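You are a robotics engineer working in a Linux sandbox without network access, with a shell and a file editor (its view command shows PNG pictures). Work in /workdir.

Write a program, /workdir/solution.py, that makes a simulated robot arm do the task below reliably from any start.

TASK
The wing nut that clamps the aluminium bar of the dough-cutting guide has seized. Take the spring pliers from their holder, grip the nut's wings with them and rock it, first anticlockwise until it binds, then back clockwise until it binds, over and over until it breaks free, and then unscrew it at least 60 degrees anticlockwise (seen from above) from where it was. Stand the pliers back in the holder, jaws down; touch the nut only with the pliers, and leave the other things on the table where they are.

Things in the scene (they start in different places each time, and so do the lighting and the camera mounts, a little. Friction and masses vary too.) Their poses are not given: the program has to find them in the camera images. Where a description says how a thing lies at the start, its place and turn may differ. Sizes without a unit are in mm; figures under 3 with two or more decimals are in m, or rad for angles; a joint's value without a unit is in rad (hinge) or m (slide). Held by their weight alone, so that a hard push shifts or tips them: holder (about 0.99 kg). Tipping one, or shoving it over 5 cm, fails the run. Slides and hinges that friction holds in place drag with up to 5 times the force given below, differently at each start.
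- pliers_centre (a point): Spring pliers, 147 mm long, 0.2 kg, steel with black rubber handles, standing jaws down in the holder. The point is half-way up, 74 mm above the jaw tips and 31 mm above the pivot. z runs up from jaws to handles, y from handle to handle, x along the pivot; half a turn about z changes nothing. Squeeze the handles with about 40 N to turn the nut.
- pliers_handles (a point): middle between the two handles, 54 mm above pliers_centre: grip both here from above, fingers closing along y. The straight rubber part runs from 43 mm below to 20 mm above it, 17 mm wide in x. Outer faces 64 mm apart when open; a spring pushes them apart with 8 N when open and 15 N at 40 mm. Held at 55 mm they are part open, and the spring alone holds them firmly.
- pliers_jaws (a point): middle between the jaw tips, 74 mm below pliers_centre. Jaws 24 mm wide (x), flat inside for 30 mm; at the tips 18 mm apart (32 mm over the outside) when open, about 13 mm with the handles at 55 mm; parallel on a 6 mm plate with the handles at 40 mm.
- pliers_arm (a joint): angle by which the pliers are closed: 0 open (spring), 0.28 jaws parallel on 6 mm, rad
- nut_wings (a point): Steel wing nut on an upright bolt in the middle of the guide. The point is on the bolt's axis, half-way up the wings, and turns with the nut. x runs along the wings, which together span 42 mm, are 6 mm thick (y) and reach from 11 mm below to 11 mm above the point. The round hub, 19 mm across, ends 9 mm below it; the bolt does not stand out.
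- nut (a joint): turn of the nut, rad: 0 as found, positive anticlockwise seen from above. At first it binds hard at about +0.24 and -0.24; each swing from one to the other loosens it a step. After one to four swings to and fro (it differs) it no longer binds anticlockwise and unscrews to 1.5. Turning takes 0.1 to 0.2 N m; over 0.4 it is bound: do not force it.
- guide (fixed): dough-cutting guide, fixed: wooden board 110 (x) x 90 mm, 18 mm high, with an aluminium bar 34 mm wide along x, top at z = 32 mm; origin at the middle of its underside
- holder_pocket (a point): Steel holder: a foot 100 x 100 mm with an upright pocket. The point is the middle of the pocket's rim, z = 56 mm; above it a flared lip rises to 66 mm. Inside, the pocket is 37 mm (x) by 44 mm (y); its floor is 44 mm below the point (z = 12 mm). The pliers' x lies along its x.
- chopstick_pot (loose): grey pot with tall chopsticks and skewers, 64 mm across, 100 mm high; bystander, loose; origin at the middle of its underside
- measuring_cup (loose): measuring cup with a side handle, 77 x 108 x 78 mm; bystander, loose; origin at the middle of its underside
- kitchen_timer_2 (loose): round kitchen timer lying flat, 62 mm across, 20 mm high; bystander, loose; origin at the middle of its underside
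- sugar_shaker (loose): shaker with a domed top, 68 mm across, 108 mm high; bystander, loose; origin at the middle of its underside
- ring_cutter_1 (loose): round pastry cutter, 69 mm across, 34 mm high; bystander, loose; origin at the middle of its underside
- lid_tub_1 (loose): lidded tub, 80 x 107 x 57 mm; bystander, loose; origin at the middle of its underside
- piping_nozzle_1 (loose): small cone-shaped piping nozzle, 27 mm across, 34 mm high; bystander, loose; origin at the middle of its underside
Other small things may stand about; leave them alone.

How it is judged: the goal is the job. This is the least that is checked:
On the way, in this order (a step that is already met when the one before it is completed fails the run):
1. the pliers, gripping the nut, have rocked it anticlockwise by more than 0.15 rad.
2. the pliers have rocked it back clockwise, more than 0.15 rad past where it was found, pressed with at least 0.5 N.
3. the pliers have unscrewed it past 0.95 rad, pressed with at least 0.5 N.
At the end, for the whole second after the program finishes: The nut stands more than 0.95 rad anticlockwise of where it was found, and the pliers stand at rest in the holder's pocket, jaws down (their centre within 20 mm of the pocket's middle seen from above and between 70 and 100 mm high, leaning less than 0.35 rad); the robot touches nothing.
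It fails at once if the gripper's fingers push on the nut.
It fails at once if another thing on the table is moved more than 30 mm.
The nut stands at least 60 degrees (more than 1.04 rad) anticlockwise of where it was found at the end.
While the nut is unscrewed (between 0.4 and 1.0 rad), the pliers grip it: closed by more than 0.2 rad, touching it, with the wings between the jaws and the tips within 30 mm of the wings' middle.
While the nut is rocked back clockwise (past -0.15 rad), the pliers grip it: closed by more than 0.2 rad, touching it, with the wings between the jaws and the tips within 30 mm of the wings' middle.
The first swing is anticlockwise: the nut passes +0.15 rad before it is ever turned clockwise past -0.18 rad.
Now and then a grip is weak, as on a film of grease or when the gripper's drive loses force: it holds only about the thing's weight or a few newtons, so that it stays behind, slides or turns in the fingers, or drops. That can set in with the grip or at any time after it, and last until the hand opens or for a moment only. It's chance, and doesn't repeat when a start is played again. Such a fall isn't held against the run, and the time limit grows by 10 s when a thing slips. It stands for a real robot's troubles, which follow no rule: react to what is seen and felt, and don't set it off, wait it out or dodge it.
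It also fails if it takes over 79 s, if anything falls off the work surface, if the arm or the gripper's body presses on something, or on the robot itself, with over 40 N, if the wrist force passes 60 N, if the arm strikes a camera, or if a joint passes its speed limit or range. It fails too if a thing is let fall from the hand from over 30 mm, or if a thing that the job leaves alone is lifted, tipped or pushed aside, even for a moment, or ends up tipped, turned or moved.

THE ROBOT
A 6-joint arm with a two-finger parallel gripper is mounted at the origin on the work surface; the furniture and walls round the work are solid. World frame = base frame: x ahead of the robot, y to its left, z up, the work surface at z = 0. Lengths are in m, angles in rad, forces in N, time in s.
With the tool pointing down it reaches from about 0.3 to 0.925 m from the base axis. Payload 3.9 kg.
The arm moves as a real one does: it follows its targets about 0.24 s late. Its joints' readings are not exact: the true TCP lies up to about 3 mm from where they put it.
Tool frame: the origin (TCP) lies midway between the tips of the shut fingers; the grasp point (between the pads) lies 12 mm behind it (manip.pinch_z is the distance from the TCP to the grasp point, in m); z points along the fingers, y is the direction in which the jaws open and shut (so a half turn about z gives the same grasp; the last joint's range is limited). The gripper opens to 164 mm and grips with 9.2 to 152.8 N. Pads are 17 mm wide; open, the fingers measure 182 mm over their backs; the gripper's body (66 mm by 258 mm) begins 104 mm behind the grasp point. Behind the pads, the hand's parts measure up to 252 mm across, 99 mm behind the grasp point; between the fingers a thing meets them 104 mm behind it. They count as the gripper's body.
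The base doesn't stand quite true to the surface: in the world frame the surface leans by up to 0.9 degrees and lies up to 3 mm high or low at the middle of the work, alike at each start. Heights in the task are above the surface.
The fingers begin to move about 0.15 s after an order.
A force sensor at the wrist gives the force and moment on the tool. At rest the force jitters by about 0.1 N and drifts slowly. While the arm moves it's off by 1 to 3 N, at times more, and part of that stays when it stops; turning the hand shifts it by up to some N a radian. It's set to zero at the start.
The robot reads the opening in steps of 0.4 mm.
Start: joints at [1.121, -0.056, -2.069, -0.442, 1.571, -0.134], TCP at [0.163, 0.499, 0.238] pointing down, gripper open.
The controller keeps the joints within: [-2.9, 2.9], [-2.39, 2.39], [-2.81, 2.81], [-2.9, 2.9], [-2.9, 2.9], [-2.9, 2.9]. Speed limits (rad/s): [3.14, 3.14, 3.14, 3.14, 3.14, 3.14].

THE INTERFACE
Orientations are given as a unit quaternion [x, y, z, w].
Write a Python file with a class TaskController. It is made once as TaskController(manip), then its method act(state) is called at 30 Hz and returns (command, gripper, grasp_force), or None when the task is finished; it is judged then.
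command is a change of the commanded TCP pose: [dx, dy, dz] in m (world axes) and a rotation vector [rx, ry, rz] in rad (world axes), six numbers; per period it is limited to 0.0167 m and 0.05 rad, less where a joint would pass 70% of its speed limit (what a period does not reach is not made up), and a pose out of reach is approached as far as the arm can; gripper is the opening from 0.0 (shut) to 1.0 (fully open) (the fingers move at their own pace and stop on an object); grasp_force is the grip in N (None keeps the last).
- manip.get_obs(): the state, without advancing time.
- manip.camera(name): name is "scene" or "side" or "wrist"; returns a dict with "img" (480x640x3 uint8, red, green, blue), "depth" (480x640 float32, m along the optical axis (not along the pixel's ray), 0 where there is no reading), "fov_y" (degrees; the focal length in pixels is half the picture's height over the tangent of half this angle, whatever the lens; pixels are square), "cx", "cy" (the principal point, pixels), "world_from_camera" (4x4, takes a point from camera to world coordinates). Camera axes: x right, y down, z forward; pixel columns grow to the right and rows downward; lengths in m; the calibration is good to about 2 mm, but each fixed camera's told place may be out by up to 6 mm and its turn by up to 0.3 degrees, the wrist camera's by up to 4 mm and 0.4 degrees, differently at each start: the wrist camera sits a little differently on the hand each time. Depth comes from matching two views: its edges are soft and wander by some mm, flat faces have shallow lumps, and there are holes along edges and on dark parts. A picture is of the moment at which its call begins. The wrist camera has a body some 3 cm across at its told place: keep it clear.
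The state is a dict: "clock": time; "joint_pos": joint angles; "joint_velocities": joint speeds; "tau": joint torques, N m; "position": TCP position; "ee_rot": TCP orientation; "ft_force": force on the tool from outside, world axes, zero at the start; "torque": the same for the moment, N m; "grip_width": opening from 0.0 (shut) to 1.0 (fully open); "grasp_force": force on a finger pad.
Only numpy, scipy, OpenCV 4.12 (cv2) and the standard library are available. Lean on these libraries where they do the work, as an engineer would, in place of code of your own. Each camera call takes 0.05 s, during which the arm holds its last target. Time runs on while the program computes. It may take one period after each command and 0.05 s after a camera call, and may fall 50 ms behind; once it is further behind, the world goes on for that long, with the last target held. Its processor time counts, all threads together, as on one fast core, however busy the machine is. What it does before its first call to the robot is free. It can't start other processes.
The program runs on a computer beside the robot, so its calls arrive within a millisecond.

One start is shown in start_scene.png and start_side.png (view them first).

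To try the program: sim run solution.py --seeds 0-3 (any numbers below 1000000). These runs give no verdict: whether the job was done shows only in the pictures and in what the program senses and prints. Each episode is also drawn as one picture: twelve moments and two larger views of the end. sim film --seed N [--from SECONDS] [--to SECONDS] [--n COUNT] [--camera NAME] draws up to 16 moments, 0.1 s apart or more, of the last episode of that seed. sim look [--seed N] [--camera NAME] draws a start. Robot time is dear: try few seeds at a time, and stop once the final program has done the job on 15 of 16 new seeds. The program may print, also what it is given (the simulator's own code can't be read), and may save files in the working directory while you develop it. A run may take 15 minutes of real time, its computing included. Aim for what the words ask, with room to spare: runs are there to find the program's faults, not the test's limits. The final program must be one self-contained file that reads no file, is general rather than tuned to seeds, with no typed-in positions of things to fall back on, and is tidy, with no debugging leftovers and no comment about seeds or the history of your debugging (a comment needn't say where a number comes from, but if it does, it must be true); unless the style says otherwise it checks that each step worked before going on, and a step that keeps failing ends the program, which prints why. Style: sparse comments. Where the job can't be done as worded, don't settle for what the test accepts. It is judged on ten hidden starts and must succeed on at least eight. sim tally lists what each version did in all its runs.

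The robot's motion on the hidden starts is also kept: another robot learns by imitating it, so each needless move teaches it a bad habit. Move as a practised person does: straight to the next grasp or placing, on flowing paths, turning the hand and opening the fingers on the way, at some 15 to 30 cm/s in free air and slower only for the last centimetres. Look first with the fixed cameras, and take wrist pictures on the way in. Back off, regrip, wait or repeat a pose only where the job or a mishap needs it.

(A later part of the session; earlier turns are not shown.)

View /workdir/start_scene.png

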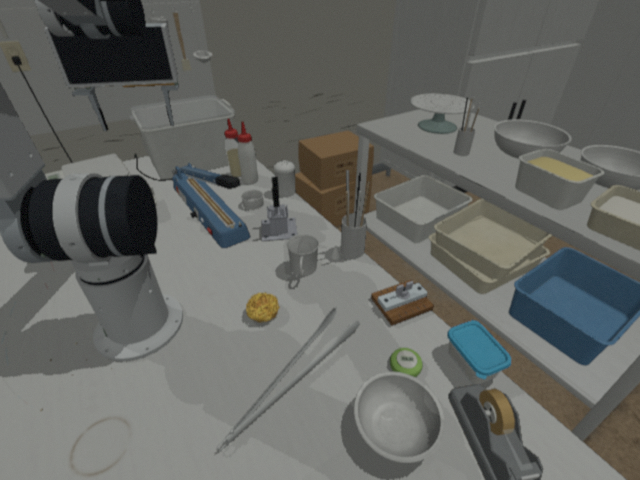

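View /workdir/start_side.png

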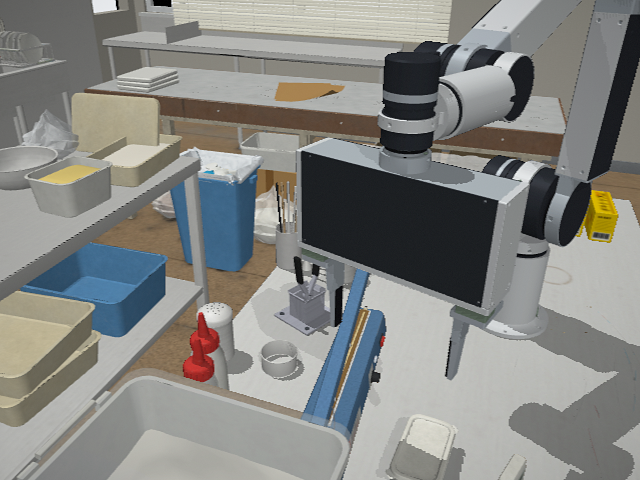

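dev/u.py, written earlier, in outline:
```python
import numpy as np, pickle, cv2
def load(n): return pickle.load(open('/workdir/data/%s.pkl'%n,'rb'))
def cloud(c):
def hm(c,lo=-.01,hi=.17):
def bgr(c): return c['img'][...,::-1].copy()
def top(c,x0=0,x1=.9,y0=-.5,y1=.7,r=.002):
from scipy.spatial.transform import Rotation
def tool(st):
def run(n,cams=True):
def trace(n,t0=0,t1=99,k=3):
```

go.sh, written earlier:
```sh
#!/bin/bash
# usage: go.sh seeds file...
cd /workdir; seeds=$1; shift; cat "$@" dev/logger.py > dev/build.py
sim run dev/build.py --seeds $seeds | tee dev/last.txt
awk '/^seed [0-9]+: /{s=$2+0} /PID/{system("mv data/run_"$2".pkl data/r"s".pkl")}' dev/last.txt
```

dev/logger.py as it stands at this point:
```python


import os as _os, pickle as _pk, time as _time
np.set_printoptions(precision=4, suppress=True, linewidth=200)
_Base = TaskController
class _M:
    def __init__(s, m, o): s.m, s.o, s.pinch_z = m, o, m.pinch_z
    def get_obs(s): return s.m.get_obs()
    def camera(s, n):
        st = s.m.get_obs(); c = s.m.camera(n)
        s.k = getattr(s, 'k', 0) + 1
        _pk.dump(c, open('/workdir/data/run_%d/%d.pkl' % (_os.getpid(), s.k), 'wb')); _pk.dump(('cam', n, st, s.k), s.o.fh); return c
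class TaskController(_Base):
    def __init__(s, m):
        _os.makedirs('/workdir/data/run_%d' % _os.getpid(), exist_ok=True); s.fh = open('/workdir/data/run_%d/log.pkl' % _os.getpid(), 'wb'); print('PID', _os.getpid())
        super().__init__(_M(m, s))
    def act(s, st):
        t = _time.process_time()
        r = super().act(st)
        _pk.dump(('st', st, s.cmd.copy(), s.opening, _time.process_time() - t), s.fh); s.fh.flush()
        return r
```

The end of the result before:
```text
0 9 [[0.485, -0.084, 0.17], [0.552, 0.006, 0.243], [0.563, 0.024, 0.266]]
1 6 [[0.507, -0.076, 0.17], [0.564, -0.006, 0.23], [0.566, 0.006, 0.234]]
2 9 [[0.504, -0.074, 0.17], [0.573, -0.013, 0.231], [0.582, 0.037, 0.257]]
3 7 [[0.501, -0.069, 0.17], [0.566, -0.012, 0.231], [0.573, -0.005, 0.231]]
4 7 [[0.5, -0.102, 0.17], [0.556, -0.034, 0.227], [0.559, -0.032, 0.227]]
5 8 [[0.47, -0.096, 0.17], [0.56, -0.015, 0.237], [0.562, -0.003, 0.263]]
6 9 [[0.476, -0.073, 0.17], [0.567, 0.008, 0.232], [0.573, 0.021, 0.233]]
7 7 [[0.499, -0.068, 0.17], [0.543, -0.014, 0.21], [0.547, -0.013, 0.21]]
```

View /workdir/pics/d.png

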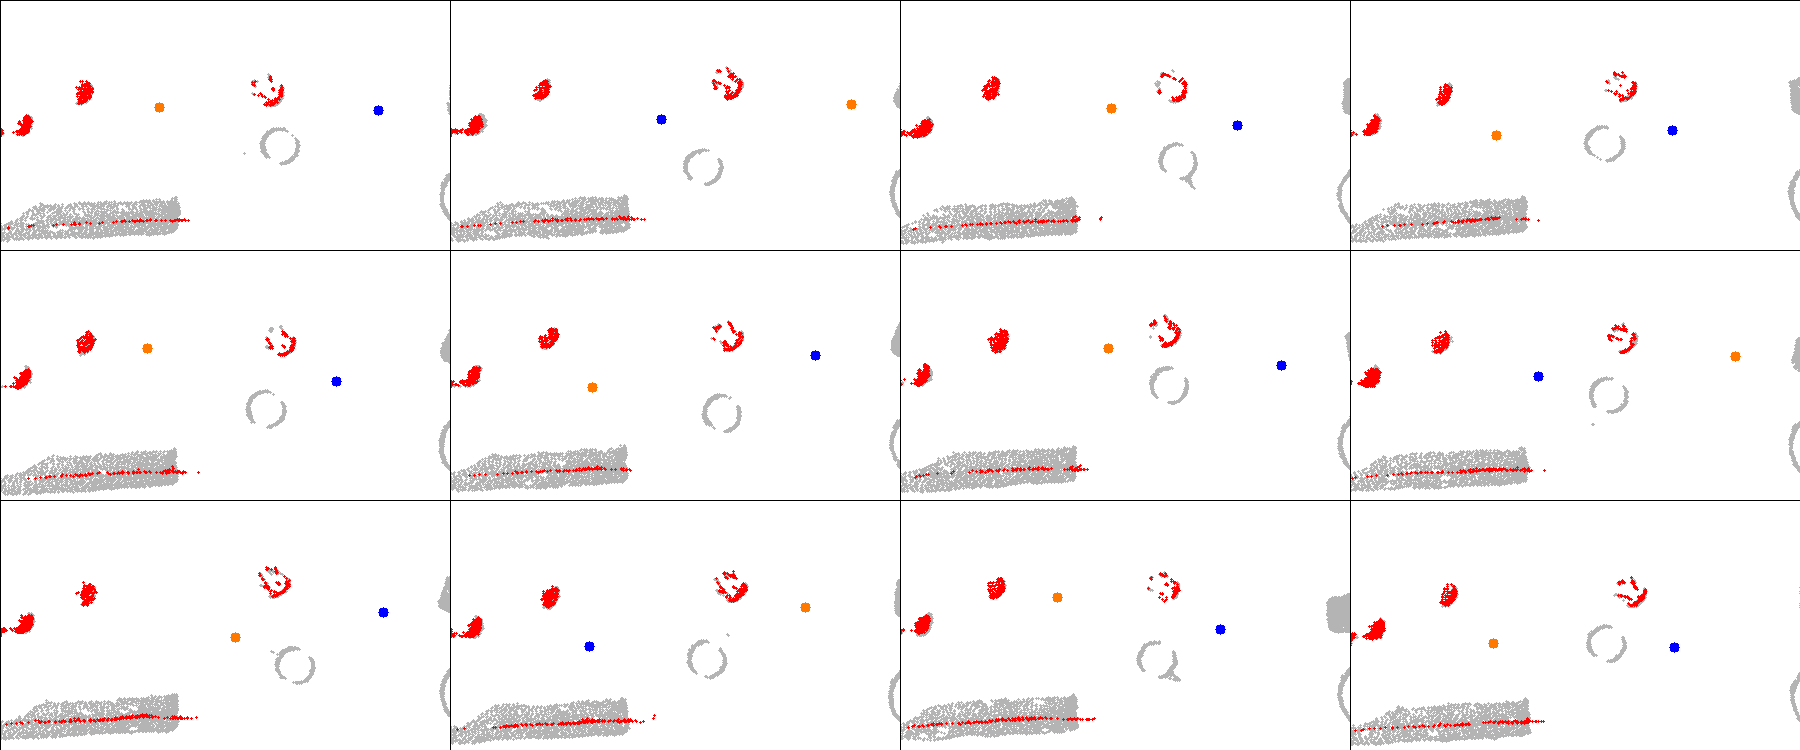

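```bash
cd /workdir; cat > solution.py <<'E'
"""Free the seized wing nut with the spring pliers, unscrew it, and stand the pliers back in their holder."""
from itertools import combinations, permutations, product

import cv2
import numpy as np
from scipy import ndimage
from scipy.spatial.transform import Rotation

cv2.setNumThreads(1)

PERIOD = 1 / 30
STROKE = 0.164
BODY_FACE = 0.033
OPEN, CARRY, SQUEEZE = 0.09, 0.057, 0.03
GRIP_FORCE = 40.0
SPEED, SLOW, ACCELERATION = 0.28, 0.07, 0.8

# Heights above the surface: of the TCP, then of the jaw tips.
FREE_HEIGHT, GRASP_HEIGHT = 0.265, 0.134
CARRY_HEIGHT, NUT_HEIGHT, POCKET_HEIGHT = 0.12, 0.05, 0.012
JAWS = np.array([0, 0, 0.1245])

UNSCREWED = 1.27
LAST_SWING_AT = 68.0
MISHAPS = 5

GUIDE_SCREWS = np.array([[0.044, 0, 0.033], [-0.044, 0, 0.033]])
HOLDER_SCREWS = np.array([[x, y, 0.006] for x in (-0.038, 0.038) for y in (-0.038, 0.038)])


class Mishap(Exception):
    """A step went wrong and may be tried again."""


class Failure(Exception):
    """The job cannot go on."""


def wrap(angle, period=np.pi):
    return (angle + period / 2) % period - period / 2


def smoothstep(u):
    u = np.clip(u, 0, 1)
    return u * u * (3 - 2 * u)


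def grid(*axes):
    return np.stack(np.meshgrid(*axes, indexing="ij"), -1).reshape(-1, len(axes))


def placed(model, poses):
    """The model's points at each pose (x, y, yaw), as poses x points x 3."""
    poses, model = np.atleast_2d(poses).astype(np.float32), model.astype(np.float32)
    c, s = np.cos(poses[:, 2:]), np.sin(poses[:, 2:])
    x = poses[:, :1] + c * model[:, 0] - s * model[:, 1]
    y = poses[:, 1:2] + s * model[:, 0] + c * model[:, 1]
    return np.stack([x, y, np.broadcast_to(model[:, 2], x.shape)], -1)


class View:
    """One picture, with the camera's pose in the frame that results are wanted in."""

    def __init__(self, shot, pose):
        self.img, self.depth = shot["img"], shot["depth"]
        self.grey = cv2.cvtColor(self.img, cv2.COLOR_RGB2GRAY)
        self.f = float(len(self.depth) / 2 / np.tan(np.radians(shot["fov_y"]) / 2))
        self.c = np.array([shot["cx"], shot["cy"]], np.float32)
        self.R, self.t = pose[:3, :3].astype(np.float32), pose[:3, 3].astype(np.float32)

    def project(self, points):
        q = ((points.reshape(-1, 3) - self.t) @ self.R).reshape(points.shape)
        return (q[..., :2] / q[..., 2:] * self.f + self.c).astype(np.float32), q[..., 2]

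    def sample(self, image, points):
        return cv2.remap(image, self.project(points)[0], None, cv2.INTER_LINEAR)

    def cloud(self, step=1, rows=slice(None), cols=slice(None)):
        v, u = (np.arange(n, dtype=np.float32)[s][::step] for n, s in zip(self.depth.shape, (rows, cols)))
        d = self.depth[rows, cols][::step, ::step]
        rays = np.stack(np.broadcast_arrays((u - self.c[0]) / self.f, (v[:, None] - self.c[1]) / self.f, 1), -1)
        points = (rays * d[..., None]).reshape(-1, 3).astype(np.float32) @ self.R.T + self.t
        points[d.ravel() <= 0] = np.nan
        return points.reshape(*d.shape, 3)

    def window(self, centre, radius):
        uv, z = self.project(np.array([centre], np.float32))
        r = self.f * radius / z[0]
        return tuple(slice(max(int(m - r), 0), max(int(m + r), 0)) for m in uv[0, ::-1])

    def on_plane(self, pixel, z):
        ray = self.R @ np.r_[(pixel - self.c) / self.f, 1]
        return self.t + ray * (z - self.t[2]) / ray[2]


def levelled(shot):
    """A fixed camera's view, corrected in tilt and height so that the surface is z = 0."""
    pose = shot["world_from_camera"]
    p = View(shot, pose).cloud(6).reshape(-1, 3)
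    p = p[(abs(p[:, 2]) < 0.02) & (np.hypot(p[:, 0], p[:, 1]) < 0.8)]
    A = np.c_[p[:, :2], np.ones(len(p))]
    plane = np.array([0, 0, np.median(p[:, 2])])
    for band in (0.008, 0.004, 0.003):
        on = abs(A @ plane - p[:, 2]) < band
        plane = np.linalg.lstsq(A[on], p[on, 2], rcond=None)[0]
    turn = Rotation.from_rotvec([-plane[1], plane[0], 0]).as_matrix()
    level = np.eye(4)
    level[:3, :3] = turn @ pose[:3, :3]
    level[:3, 3] = np.r_[pose[:2, 3], 0] + turn[:, 2] * (pose[2, 3] - plane @ np.r_[pose[:2, 3], 1])
    return View(shot, level)


def within_reach(cloud):
    distance = np.hypot(cloud[..., 0], cloud[..., 1])
    return (distance > 0.3) & (distance < 0.85) & (cloud[..., 0] > 0.1)


def cells(points, size=0.008):
    return np.unique(np.round(points / size), axis=0) * size


def best_pose(score, centres, least):
    if not len(centres):
        return None
    poses = np.array([[*c, a] for c in centres for a in np.arange(12) * np.pi / 12])
    k = np.arange(-3, 4)
    for step in (0.004, 0.0015):
        poses = poses[np.argmax(score(poses))] + grid(k, k, 22 * k) * step
    scores = score(poses)
    return poses[np.argmax(scores)] if scores.max() > least else None


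def spot_guide(view, cloud):
    """Rough pose of the guide: a brown board under a grey bar."""
    hue, saturation, _ = cv2.split(cv2.cvtColor(view.img, cv2.COLOR_RGB2HSV))
    h = cloud[..., 2]
    brown = (hue > 4) & (hue < 18) & (saturation > 100) & (h > 0.006) & (h < 0.028) & within_reach(cloud)
    wood = brown.astype(np.float32)
    metal = ((saturation < 70) & (h > 0.022) & (h < 0.042)).astype(np.float32)
    board = grid(np.linspace(-0.051, 0.051, 7), [-0.041, -0.032, -0.023, 0.023, 0.032, 0.041], [0.018])
    bar = grid(np.linspace(-0.051, 0.051, 8), [-0.012, 0.012], [0.032])

    def score(poses):
        return view.sample(wood, placed(board, poses)).mean(1) * view.sample(metal, placed(bar, poses)).mean(1)

    _, labels, stats, _ = cv2.connectedComponentsWithStats(cv2.dilate(brown.astype(np.uint8), np.ones((5, 5))))
    blobs = [np.median(cloud[brown & (labels == i)], 0) for i in 1 + np.argsort(-stats[1:, 4])[:4]]
    around = grid(*[np.arange(-0.04, 0.041, 0.01)] * 2)
    return best_pose(score, [b[:2] + d for b in blobs for d in around], 0.06)


def spot_holder(view, cloud):
    """Rough pose of the holder: a rim with two black handles above it and screws around it."""
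    h = cloud[..., 2]
    white = np.median(view.grey[abs(h) < 0.004])
    black = np.clip((0.46 - view.grey / white) / 0.15, 0, 1).astype(np.float32)
    lip = ((h > 0.045) & (h < 0.075)).astype(np.float32)
    dents = cv2.morphologyEx(np.log(view.grey.astype(np.float32) + 5), cv2.MORPH_BLACKHAT, np.ones((7, 7)))
    screws = np.clip(dents / 0.4, 0, 1) * ((h > -0.004) & (h < 0.011))
    handles = grid([-0.005, 0.005], [-1, 1], np.linspace(0.1, 0.156, 5))
    handles[:, 1] *= 0.028 + 0.28 * (handles[:, 2] - 0.14)
    rim = np.array([[0.024 * x, 0.027 * y, 0.06] for x in (-1, 0, 1) for y in (-1, 0, 1) if x or y])

    def score(poses):
        return (view.sample(black, placed(handles, poses)).mean(1) * view.sample(lip, placed(rim, poses)).mean(1)
                * (1 + view.sample(screws, placed(HOLDER_SCREWS, poses)).mean(1)))

    centres = cells(cloud[within_reach(cloud) & (h > 0.03) & (h < 0.09), :2])
    above = np.c_[centres, np.full(len(centres), 0.125)][None]
    return best_pose(score, centres[view.sample(cv2.dilate(black, np.ones((5, 19))), above)[0] > 0.5], 0.25)


def spot_obstacles(view, cloud, known):
    sharp = cv2.morphologyEx(view.depth, cv2.MORPH_GRADIENT, np.ones((3, 3))) < 0.025
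    p = cloud[sharp & (cloud[..., 2] > 0.03) & (cloud[..., 2] < 0.21) & (cloud[..., 0] > 0.15) & (cloud[..., 0] < 0.8)]
    for pose in known:
        p = p[np.linalg.norm(p[:, :2] - pose[:2], axis=1) > 0.06]
    return cells(p, 0.006)


def mount_error(view, width):
    """Offset of the wrist camera's told place, from where it sees the gripper's body and open pads."""
    p = view.cloud(2).reshape(-1, 3)
    x, y, z = p.T
    face = x[(abs(x - BODY_FACE) < 0.008) & (z > -0.17) & (z < -0.13)]
    dx = np.median(face) - BODY_FACE if len(face) > 100 else 0
    pads = y[(abs(x - dx) < 0.005) & (abs(abs(y) - width / 2) < 0.009) & (z < -0.005) & (z > -0.05)]
    sides = pads[pads > 0], pads[pads < 0]
    return np.array([dx, sum(map(np.median, sides)) / 2 if min(map(len, sides)) > 10 else 0, 0])


def floor_height(view, centre):
    p = view.cloud(5).reshape(-1, 3)
    z = p[(np.linalg.norm(p[:, :2] - centre[:2], axis=1) < 0.12) & (abs(p[:, 2]) < 0.014), 2]
    return float(np.median(z[z < np.percentile(z, 25) + 0.003])) if len(z) > 100 else None


def dark_spots(view, centre, z):
    """Places of the round dark screw heads that lie at height z around a point."""
    size, half = 0.0005, 170
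    k = np.arange(-half, half + 1) * size
    plane = np.stack(np.broadcast_arrays(centre[0] + k, centre[1] + k[:, None], z), -1).astype(np.float32)
    flat = cv2.GaussianBlur(np.log(view.sample(view.grey, plane).astype(np.float32) + 5), (0, 0), 1)
    ring = cv2.circle(np.zeros((29, 29), np.uint8), (14, 14), 14, 1)
    core = cv2.getStructuringElement(cv2.MORPH_ELLIPSE, (11, 11))
    spot = cv2.GaussianBlur(np.clip(cv2.erode(flat, ring) - cv2.dilate(flat, core), 0, 0.5), (0, 0), 1.5)
    n, labels = cv2.connectedComponents((spot > 0.1).astype(np.uint8))
    middles = ndimage.center_of_mass(spot, labels, np.arange(1, n))
    return centre[:2] + (np.reshape(middles, (-1, 2))[:, ::-1] - half) * size


def fit_screws(view, model, guess, floor):
    """The pose near the guess at which most of the model's screws are seen. Points are complex numbers."""
    spots = dark_spots(view, guess, floor + model[0, 2]) @ [1, 1j]
    screws = model[:, :2] @ [1, 1j]
    best, most = None, 1
    for (a, b), (p, q) in product(combinations(screws, 2), permutations(spots, 2)):
        turn = (q - p) / (b - a)
        shift = (p + q - turn * (a + b)) / 2
        if (abs(abs(q - p) - abs(b - a)) > 0.0025 or abs(np.angle(turn * np.exp(-1j * guess[2]))) > 0.6
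                or abs(shift - complex(*guess[:2])) > 0.03):
            continue
        gaps = abs((shift + turn * screws)[:, None] - spots)
        seen = gaps.min(1) < 0.003
        if seen.sum() > most:
            best, most = (screws[seen], spots[gaps.argmin(1)[seen]]), seen.sum()
    if best is None:
        return None
    a, b = best
    yaw = np.angle(np.vdot(a - a.mean(), b - b.mean()))
    shift = b.mean() - np.exp(1j * yaw) * a.mean()
    return np.array([shift.real, shift.imag, guess[2] + wrap(yaw - guess[2])])


def find_wings(view, centre, floor):
    """Direction of the nut's wings, if both are in plain sight."""
    p = view.cloud(1, *view.window(np.r_[centre[:2], floor + 0.06], 0.035)).reshape(-1, 3) - [*centre[:2], floor]
    p = p[(p[:, 2] > 0.056) & (p[:, 2] < 0.07) & (np.hypot(p[:, 0], p[:, 1]) < 0.027), :2] @ [1, 1j]
    if len(p) < 80 or abs(p.mean()) > 0.003:
        return None
    moment = np.mean((p - p.mean()) ** 2)
    return np.angle(moment) / 2 if abs(moment) > 0.7 * np.var(p) else None


def find_handles(view, centre, floor):
    """Pose of upright pliers, from the outlines of their two black handles."""
    rows, cols = view.window(np.r_[centre[:2], floor + 0.13], 0.085)
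    p = view.cloud(1, rows, cols) - [*centre[:2], floor]
    grey = view.grey[rows, cols]
    top = (p[..., 2] > 0.125) & (p[..., 2] < 0.165) & (np.hypot(p[..., 0], p[..., 1]) < 0.07)
    if top.sum() < 100:
        return None
    black = (grey < 1.4 * np.median(grey[top]) + 14) & ~(p[..., 2] < 0.04)
    black = cv2.morphologyEx(black.astype(np.uint8), cv2.MORPH_OPEN, np.ones((5, 5)))
    n, labels, stats, middles = cv2.connectedComponentsWithStats(black)
    votes = np.bincount(labels[top], minlength=n)
    pair = 1 + np.argsort(-votes[1:])[:2]
    if len(pair) < 2 or votes[pair[1]] < 20 or stats[pair, 4].max() > 2 * stats[pair, 4].min():
        return None
    a, b = (view.on_plane(middles[i] + [cols.start, rows.start], floor + 0.13)[:2] for i in pair)
    if not 0.04 < np.linalg.norm(a - b) < 0.065:
        return None
    return np.r_[(a + b) / 2, centre[2] + wrap(np.angle(complex(*(a - b))) + np.pi / 2 - centre[2])]


def find_jaws(view, deepest):
    """Middle between the held pliers' jaw tips, from a view in the tool frame."""
    p = view.cloud(1, slice(120, 310), slice(250, 430)).reshape(-1, 3)
    p = p[(p[:, 2] > 0.045) & (p[:, 2] < deepest) & (abs(p[:, 1]) < 0.035) & (abs(p[:, 0]) < 0.07)]
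    if len(p) < 150:
        return None
    slope = (p[:, 0] - view.t[0]) / (p[:, 2] - view.t[2])
    edge = np.percentile(slope, 99)
    front = p[(slope > edge - 0.022) & (slope < edge - 0.005)]
    if len(front) < 40:
        return None
    shoulder = np.percentile(front[:, 2], 30)
    sides = np.percentile(front[front[:, 2] < shoulder + 0.008, 1], [5, 95])
    if not 0.016 < sides[1] - sides[0] < 0.036:
        return None
    z = shoulder + 0.027
    return np.array([view.t[0] + edge * (z - view.t[2]) - 0.01, 1.2 * sides.mean(), z])


def route(start, end, obstacles):
    """The least bowed track that keeps the hanging pliers clear of tall things, and the height for their tips."""
    # Depth misses thin sticks, so anything as high as the chopstick pot counts as tall.
    tall = obstacles[obstacles[:, 2] > 0.088, :2]
    u = np.linspace(0, 1, 25)[:, None]
    across = np.array([[0, -1], [1, 0]]) @ (end - start) / max(np.linalg.norm(end - start), 0.05)
    for bow in sorted(np.arange(-0.16, 0.161, 0.01), key=abs):
        track = start + u * (end - start) + 4 * u * (1 - u) * bow * across
        room = np.linalg.norm(track[:, None] - tall, axis=2).min(1, initial=1)
        if room.min() > min(0.08, room[0] - 0.004, room[-1] - 0.004):
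            return track, CARRY_HEIGHT
    return np.array([start, end]), FREE_HEIGHT


def resampled(points):
    s = np.r_[0, np.cumsum(np.linalg.norm(np.diff(points, axis=0), axis=1) + 1e-9)]
    even = np.linspace(0, s[-1], max(int(s[-1] / 0.002), 8))
    return np.stack([np.interp(even, s, c) for c in points.T], 1), even


def trajectory(start, via, end, rounding, straight_out, slow_in):
    """Times, poses and distances to go along the rounded path. The hand turns between its straight ends."""
    path, s = resampled(np.array([start[:3], *via, end[:3]]))
    if len(via):
        sigma = rounding / s[1]
        pad = int(4 * sigma) + 1
        path = ndimage.gaussian_filter1d(np.pad(path, ((pad, pad), (0, 0)), "reflect", reflect_type="odd"), sigma, 0)
        path, s = resampled(path[pad:-pad])
    begin, finish = min(straight_out, 0.3 * s[-1]), max(s[-1] - slow_in - 0.03, 0.6 * s[-1])
    yaw = start[3] + (end[3] - start[3]) * smoothstep((s - begin) / (finish - begin))
    bend = np.linalg.norm(np.gradient(np.gradient(path, s, axis=0), s, axis=0), axis=1)
    v = np.minimum(np.sqrt(1.2 / (bend + 1e-6)), 1.2 / (abs(np.gradient(yaw, s)) + 1e-6))
    v = np.minimum(v, np.where(s > s[-1] - slow_in, SLOW, SPEED))
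    v[0] = v[-1] = 0
    v = np.sqrt(np.min(v ** 2 + 2 * ACCELERATION * abs(s[:, None] - s), axis=1))
    return np.r_[0, np.cumsum(2 * s[1] / (v[1:] + v[:-1]))], np.c_[path, yaw], s[-1] - s


class Fixture:
    """The guide or the holder: spotted from afar, then placed exactly by its screws."""

    def __init__(self, name, screws, pose):
        if pose is None:
            raise Failure(f"the {name} was not found")
        self.name, self.screws, self.pose = name, screws, pose
        self.floor, self.exact = 0.0, False

    def refine(self, view):
        floor = floor_height(view, self.pose)
        pose = None if floor is None else fit_screws(view, self.screws, self.pose, floor)
        if pose is not None:
            self.pose, self.floor, self.exact = pose, floor, True

    def point(self, height):
        return np.r_[self.pose[:2], self.floor + height]


class TaskController:
    def __init__(self, manip):
        self.manip = manip
        self.script = self.run()
        self.opening = STROKE
        self.looked_at = -1.0
        self.holding = self.rocked = self.centred = self.unscrewed = False
        self.zero = None
        self.drags = []

    def act(self, state):
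        self.state = state
        self.clock, self.width = state["clock"], state["grip_width"] * STROKE
        self.tool = np.eye(4)
        self.tool[:3, :3] = Rotation.from_quat(state["ee_rot"]).as_matrix()
        self.tool[:3, 3] = state["position"]
        joints = state["joint_pos"][0] - state["joint_pos"][5]
        yaw = joints + wrap(np.arctan2(self.tool[1, 0], self.tool[0, 0]) - joints, 2 * np.pi)
        self.pose = np.r_[state["position"], yaw]
        return next(self.script, None)

    def run(self):
        self.target = self.pose.copy()
        try:
            self.survey()
            for _ in range(MISHAPS):
                try:
                    yield from self.job()
                    print("Done: the nut is unscrewed and the pliers stand in the holder.")
                    return
                except Mishap as why:
                    print(f"At {self.clock:.1f} s: {why}.")
                    yield from self.halt()
            raise Failure("too many mishaps")
        except Failure as why:
            print(f"Stopped: {why}.")

    def job(self):
        if self.holding:
            yield from self.put_back()
        while not self.unscrewed:
            if self.clock > LAST_SWING_AT:
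                yield from self.withdraw()
                raise Failure("the nut did not come free in time")
            yield from self.fetch()
            yield from self.seat_on_nut()
            yield from self.work_nut()
            yield from self.put_back()
        yield from self.withdraw()

    # Motion

    def step(self, target):
        move = target - self.target
        move[:3] *= min(1, 0.016 / max(np.linalg.norm(move[:3]), 1e-9))
        move[3] = np.clip(move[3], -0.048, 0.048)
        self.target = self.target + move
        return np.r_[move[:3], 0, 0, move[3]], self.opening / STROKE, GRIP_FORCE

    def wait(self, seconds, until=lambda: False):
        end = self.clock + seconds
        while not until() and self.clock < end:
            yield self.step(self.target)
        return until()

    def halt(self):
        here = self.pose.copy()
        while abs(here - self.target).max() > 1e-6:
            yield self.step(here)

    def glide(self, goal, via=(), rounding=0.025, straight_out=0.0, slow_in=0.0, play=0.004, watch=None):
        """Follow a smooth path to goal(), which may move on the way. The slow last part is entered
        only when the hand is lined up to within `play`, and ends early on contact: returns False then."""
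        planned = goal()
        times, poses, to_go = trajectory(self.target, via, planned, rounding, straight_out, slow_in)
        t, rate, shift = 0.0, 1.0, np.zeros(4)
        last, deadline, weights = self.clock - PERIOD, self.clock + times[-1] + 4, []
        while t < times[-1] or abs(self.pose[2] - self.target[2]) > 0.005:
            if self.clock > deadline:
                raise Mishap("the hand did not get where it should")
            if watch:
                watch()
            end, left = goal(), np.interp(t, times, to_go)
            lined_up = (np.linalg.norm(end[:2] - self.pose[:2]) < play and abs(end[3] - self.pose[3]) < 0.04
                        and (self.holding or self.width > self.opening - 0.004))
            rate += 0.5 * (float(lined_up or not slow_in or left > slow_in - 0.008) - rate)
            if self.pose[2] > end[2] + slow_in or not weights:
                weights.append(self.state["ft_force"][2])
            elif slow_in and self.state["ft_force"][2] > np.median(weights[-15:]) + 8:
                yield from self.halt()
                return False
            t += rate * min(self.clock - last, 0.06)
            last = self.clock
            shift += 0.25 * ((end - planned) * smoothstep(2 * t / times[-1]) - shift)
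            yield self.step(np.array([np.interp(t, times, c) for c in poses.T]) + shift)
        return True

    def nearest_yaw(self, yaw, place, sweep=(0, 0)):
        """Of the yaws half a turn apart, the nearest one that leaves the last joint room for the sweep."""
        bearing = np.arctan2(place[1], place[0])
        options = [y for y in wrap(yaw) + np.pi * np.arange(-2, 3) if all(abs(y + s - bearing) < 2.55 for s in sweep)]
        return min(options, key=lambda y: abs(y + sum(sweep) / 4 - self.target[3]))

    def tips_at(self, point, yaw):
        """The hand's pose that brings the jaw tips to a point."""
        return np.r_[point - Rotation.from_rotvec([0, 0, yaw]).apply(self.jaws * [1, -1, -1]), yaw]

    # Seeing

    def survey(self):
        view = levelled(self.manip.camera("scene"))
        cloud = view.cloud()
        self.guide = Fixture("guide", GUIDE_SCREWS, spot_guide(view, cloud))
        self.holder = Fixture("holder", HOLDER_SCREWS, spot_holder(view, cloud))
        self.obstacles = spot_obstacles(view, cloud, (self.guide.pose, self.holder.pose))
        self.wings, self.handles = [], []
        shot = self.manip.camera("wrist")
        self.camera = np.linalg.inv(self.tool) @ shot["world_from_camera"]
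        self.mount = mount_error(View(shot, self.camera), self.width)

    def in_sight(self, fixture):
        x, y, z, _ = np.linalg.solve(self.tool @ self.camera, np.r_[fixture.point(0.04), 1])
        return abs(x / z) < 0.5 and -0.35 < y / z < 0.05

    def look(self):
        """Take a wrist picture; returns it in the world's frame and in the tool's."""
        shot = self.manip.camera("wrist")
        self.looked_at = self.clock
        pose = shot["world_from_camera"].copy()
        pose[:3, 3] -= self.tool[:3, :3] @ self.mount
        return View(shot, pose), View(shot, np.linalg.inv(self.tool) @ pose)

    def see_nut(self, view):
        self.guide.refine(view)
        wings = find_wings(view, self.guide.pose, self.guide.floor) if self.guide.exact else None
        if wings is not None:
            self.wings.append(wings)

    def see_handles(self, view):
        handles = find_handles(view, self.holder.pose, self.holder.floor)
        if handles is not None:
            self.handles.append(handles)
        return handles is not None

    def see_jaws(self, view):
        jaws = find_jaws(view, min(0.16, self.pose[2] - 0.085))
        if jaws is not None:
            moved = np.linalg.norm(jaws - self.jaws) > 0.007
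            self.sightings = [jaws] if moved else self.sightings[-6:] + [jaws]
            self.jaws = np.median(self.sightings, 0)

    def wing_yaw(self):
        """Median of the sightings. Until the nut has been turned, the bar's direction counts as one."""
        seen = np.array(self.wings + ([self.guide.pose[2]] if self.zero is None else []))
        return seen[0] + np.median(wrap(seen - seen[0]))

    # Steps

    def fetch(self):
        holder = self.holder
        self.opening, self.handles = OPEN, []
        yaw = self.nearest_yaw(holder.pose[2], holder.pose)

        def goal():
            x, y, turn = np.median(self.handles[-3:], 0) if self.handles else holder.pose
            return np.array([x, y, holder.floor + GRASP_HEIGHT, yaw + wrap(turn - yaw)])

        def distance():
            return np.linalg.norm(self.pose[:2] - holder.pose[:2])

        def watch():
            if self.pose[2] < 0.175 and not self.handles:
                raise Mishap("the pliers were not seen in the holder")
            if self.clock < self.looked_at + 0.3 or self.pose[2] < 0.17:
                return
            if self.in_sight(holder):
                view, _ = self.look()
                holder.refine(view)
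                if distance() < 0.05:
                    self.see_handles(view)
            elif self.in_sight(self.guide):
                self.see_nut(self.look()[0])

        via = [[*self.target[:2], FREE_HEIGHT], [*holder.pose[:2], FREE_HEIGHT]]
        if distance() < 0.05:
            via = []
            yield from self.wait(1, lambda: self.width > OPEN - 0.003)
            self.see_handles(self.look()[0])
        elif self.pose[2] > FREE_HEIGHT - 0.04:
            via[0][:2] = 0.7 * self.target[:2] + 0.3 * holder.pose[:2]
        if not (yield from self.glide(goal, via, rounding=0.035, slow_in=0.035, watch=watch)):
            yield from self.glide(lambda up=self.target + [0, 0, 0.04, 0]: up)
            raise Mishap("a finger met something on the way down to the handles")
        # Closing lengthens the pliers a little, so the lift starts as the pads arrive.
        self.opening = CARRY
        yield from self.wait(1, lambda: self.width < OPEN - 0.008)
        self.holding, self.jaws, self.sightings = True, JAWS, []
        self.felt_at = self.clock + 0.2

    def feel_pliers(self):
        if self.state["grasp_force"] > 1:
            self.felt_at = self.clock
        elif self.clock > self.felt_at + 0.1:
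            self.holding = False
            raise Mishap("the pliers slipped out of the fingers")

    def carry(self, fixture, goal, slow_in, play, check=None):
        """Carry the pliers over to the guide or the holder and lower them onto it."""
        end = goal()
        if np.linalg.norm(end[:2] - self.target[:2]) < 0.015:
            via = []
        else:
            track, height = route(self.target[:2], end[:2], self.obstacles)
            via = np.c_[track, np.full(len(track), height + self.jaws[2])]

        def watch():
            self.feel_pliers()
            if self.clock > self.looked_at + 0.3 and self.pose[2] > 0.215:
                view, own = self.look()
                self.see_jaws(own)
                if self.in_sight(self.guide):
                    self.see_nut(view)
                elif self.in_sight(fixture):
                    fixture.refine(view)
            if check:
                check()

        return (yield from self.glide(goal, via, straight_out=0.06, slow_in=slow_in, play=play, watch=watch))

    def seat_on_nut(self):
        guide = self.guide
        yaw = self.nearest_yaw(self.wing_yaw(), guide.pose, (-0.35, UNSCREWED) if self.zero is None else (-1, 1))

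        def goal():
            return self.tips_at(guide.point(NUT_HEIGHT), yaw + wrap(self.wing_yaw() - yaw))

        def check():
            if np.linalg.norm(self.jaws - JAWS) > 0.014 or self.clock > began + 0.5 and self.width > CARRY + 0.006:
                raise Mishap("the pliers shifted in the fingers")
            if not guide.exact and np.linalg.norm(self.pose - goal()) < 0.035:
                raise Mishap("the nut was not seen from close by")

        began = self.clock
        if not (yield from self.carry(guide, goal, 0.035, 0.002, check)):
            raise Mishap("the jaws met the nut instead of passing round its wings")

    def clamped(self):
        return 0.035 < self.width < 0.043 and self.state["grasp_force"] > 0.6 * GRIP_FORCE

    def work_nut(self):
        """Clamp the wings, rock the nut from bind to bind until it runs free, and unscrew it."""
        self.rest_force, self.rest_torque = self.state["ft_force"].copy(), self.state["torque"][2]
        self.opening = SQUEEZE
        try:
            if not (yield from self.wait(1.2, self.clamped)):
                raise Mishap("the jaws did not clamp the wings")
            yield from self.halt()
            self.axis = self.guide.point(0) + self.pose[:3] - self.tips_at(self.guide.point(0), self.pose[3])[:3]
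            found = self.pose[3] if self.zero is None else self.zero
            self.zero = self.pose[3] - 0.6 - wrap(self.pose[3] - 0.6 - found)
            while self.clock < LAST_SWING_AT and not (yield from self.swing(1)):
                yield from self.swing(-1)
                self.rocked = True
            self.unscrewed = self.pose[3] - self.zero > UNSCREWED - 0.15
            yield from self.wait(0.15)
        finally:
            self.opening, self.wings = CARRY, [self.pose[3]]
        yield from self.wait(0.6, lambda: self.width < CARRY + 0.002 and self.state["grasp_force"] < 20)

    def swing(self, sense):
        """Turn the nut one way until it binds; returns True if it unscrewed instead.

        The nut also catches for a moment short of each bind. It loosens only if the hand
        eases into those catches and comes back through them briskly."""
        deadline = self.clock + 7
        while self.clock < deadline:
            if not self.clamped():
                raise Mishap("the grip on the nut gave way")
            angle = sense * (self.pose[3] - self.zero)
            torque = sense * (self.rest_torque - self.state["torque"][2])
            if 0.035 < angle < 0.08 and len(self.drags) < 6:
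                self.drags.append(torque)
            excess = torque - (np.median(self.drags) if self.drags else 0.35)
            if self.centred:
                bound = angle > 0.245 and excess > 0.16
                lead = np.clip(0.154 - 1.3 * angle, 0.05, 0.4)
            else:
                bound = angle > 0.215 and excess > 0.27
                lead = np.clip(0.115 - angle, 0.035, 0.08)
            if bound or excess > (0.42 if angle > 0.1 else 0.8):
                if 0.2 < angle < 0.35:
                    self.zero += sense * (0.3 * (angle - 0.262) if self.centred else angle - 0.272)
                    self.centred = True
                return angle > UNSCREWED - 0.15
            if angle > 0.34:
                if sense < 0 or not self.rocked:
                    return False
                if angle > UNSCREWED - 0.03:
                    return True
                lead = min(0.05 + 2 * (angle - 0.34), 0.22, UNSCREWED - angle + 0.01)
            load = self.state["ft_force"] - self.rest_force
            self.axis += 0.0002 * PERIOD * (load - np.clip(load, -2, 2))
            target = self.tips_at(self.axis, self.pose[3])
            target[3] += sense * lead
            yield self.step(target)
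        raise Mishap("the nut would not turn")

    def put_back(self):
        holder = self.holder
        yaw = self.nearest_yaw(holder.pose[2], holder.pose)
        self.opening, self.felt_at = CARRY, self.clock + 0.3

        def goal():
            return self.tips_at(holder.point(POCKET_HEIGHT), yaw + wrap(holder.pose[2] - yaw))

        yield from self.carry(holder, goal, 0.07, 0.004)
        if self.pose[2] - goal()[2] > 0.015:
            yield from self.glide(lambda up=self.target + [0, 0, 0.03, 0]: up)
            raise Mishap("the jaws did not go down into the pocket")
        self.opening, self.holding = OPEN, False
        yield from self.wait(1, lambda: self.width > OPEN - 0.012)
        if self.unscrewed and len(self.wings) > 2:
            self.unscrewed = wrap(self.wing_yaw() - self.zero - UNSCREWED) > -0.18

    def withdraw(self):
        self.opening = OPEN
        clear = np.r_[self.target[:2], max(self.target[2], self.holder.floor + 0.2), self.target[3]]
        yield from self.glide(lambda: clear)
        for _ in range(3):
            if self.see_handles(self.look()[0]):
                return
            yield from self.wait(0.1)
        raise Failure("the pliers were not seen standing in the holder")
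E
sed -i 's/s.cmd.copy()/s.target.copy()/' dev/logger.py
cat >> dev/logger.py <<'E'
        
def _wrapgen(name, show):
    f = getattr(_Base, name)
    def g(s, *a, **k):
        r = yield from f(s, *a, **k)
        show(s, r, *a); return r
    setattr(TaskController, name, g)
_wrapgen('fetch', lambda s, r: print('%.1f fetched' % s.clock, s.holder.pose, s.holder.exact, (np.array(s.handles) - s.holder.pose).round(4).tolist()))
_wrapgen('seat_on_nut', lambda s, r: print('%.1f seated' % s.clock, s.guide.pose, wrap(np.array(s.wings) - s.guide.pose[2]).round(2), s.jaws, len(s.sightings)))
_sw = []
_wrapgen('swing', lambda s, r, sg: _sw.append(round(float(s.pose[3] - s.zero), 2)))
_wrapgen('work_nut', lambda s, r: print('%.1f worked' % s.clock, len(_sw), _sw[:3], _sw[-2:], 'drag %.2f zero-bar %.3f' % (np.median(s.drags), wrap(s.zero - s.guide.pose[2]))))
_wrapgen('put_back', lambda s, r: print('%.1f put back' % s.clock, s.jaws, 'wings', s.zero is not None and (wrap(np.array(s.wings) - s.zero - .6) + .6).round(2)))
_wrapgen('withdraw', lambda s, r: print('%.1f stands' % s.clock, s.handles[-1] - s.holder.pose))
E
dev/go.sh 0,1,7 solution.py; cd dev; python3 -c "
from u import *
plot([0,1,7])"
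```

View /workdir/pics/d.png

```text
seed 0: ran (10.67 s)
  peaks (forces smoothed over 0.04 s; joint_speed as a share of its limit): {'wrist_N': 15.11, 'joint_speed': 0.26}
  printed:
    PID 2139
    4.7 fetched [ 0.483  -0.2537  2.5691] True [[0.0012, -0.0, 0.0271], [0.0008, -0.0007, 0.0185]]
    At 4.8 s: the jaws met the nut instead of passing round its wings.
    5.3 put back [0.     0.     0.1245] wings False
    5.8 fetched [ 0.483  -0.2537  2.5691] True [[0.0002, 0.0007, 0.0043]]
    At 6.0 s: the jaws met the nut instead of passing round its wings.
    6.5 put back [0.     0.     0.1245] wings False
    7.0 fetched [ 0.483  -0.2537  2.5691] True [[-0.0002, 0.0012, 0.0041]]
    At 7.1 s: the jaws met the nut instead of passing round its wings.
    7.6 put back [0.     0.     0.1245] wings False
    8.1 fetched [ 0.483  -0.2537  2.5691] True [[0.0, 0.0011, 0.0035]]
    At 8.2 s: the jaws met the nut instead of passing round its wings.
    8.7 put back [0.     0.     0.1245] wings False
    9.2 fetched [ 0.483  -0.2537  2.5691] True [[0.0004, 0.0013, 0.0043]]
    At 9.3 s: the jaws met the nut instead of passing round its wings.
    Stopped: too many mishaps.
seed 1: ran (9.6 s, 0.05 s of it while the program computed)
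  peaks (forces smoothed over 0.04 s; joint_speed as a share of its limit): {'wrist_N': 15.47, 'joint_speed': 0.24}
  printed:
    PID 2140
    3.6 fetched [0.4599 0.0872 0.0435] True [[-0.0007, 0.0009, -0.0057], [-0.0005, 0.0006, -0.0095]]
    At 3.8 s: the jaws met the nut instead of passing round its wings.
    4.2 put back [0.     0.     0.1245] wings False
    4.8 fetched [0.4599 0.0872 0.0435] True [[0.0002, 0.0004, -0.0029]]
    At 4.9 s: the jaws met the nut instead of passing round its wings.
    5.4 put back [0.     0.     0.1245] wings False
    5.9 fetched [0.4599 0.0872 0.0435] True [[0.0003, 0.0005, -0.0012]]
    At 6.0 s: the jaws met the nut instead of passing round its wings.
    6.5 put back [0.     0.     0.1245] wings False
    7.0 fetched [0.4599 0.0872 0.0435] True [[0.0002, 0.0006, -0.0031]]
    At 7.2 s: the jaws met the nut instead of passing round its wings.
    7.6 put back [0.     0.     0.1245] wings False
    8.1 fetched [0.4599 0.0872 0.0435] True [[0.0002, 0.0007, 0.0003]]
    At 8.3 s: the jaws met the nut instead of passing round its wings.
    Stopped: too many mishaps.
seed 7: ran (21.53 s)
  peaks (forces smoothed over 0.04 s; joint_speed as a share of its limit): {'wrist_N': 14.03, 'joint_speed': 0.54}
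  printed:
    PID 2141
    3.4 fetched [0.4552 0.1234 2.6577] True [[-0.0046, 0.002, -0.0527], [-0.0034, 0.0003, -0.0424]]
    At 3.5 s: the jaws met the nut instead of passing round its wings.
    At 7.7 s: the hand did not get where it should.
    At 11.9 s: the hand did not get where it should.
    At 16.0 s: the hand did not get where it should.
    At 20.2 s: the hand did not get where it should.
    Stopped: too many mishaps.
seed 0 drawn, picture: /workdir/pics/film_44_0.png
seed 1 drawn, picture: /workdir/pics/film_44_1.png
seed 7 drawn, picture: /workdir/pics/film_44_7.png
3 run
```

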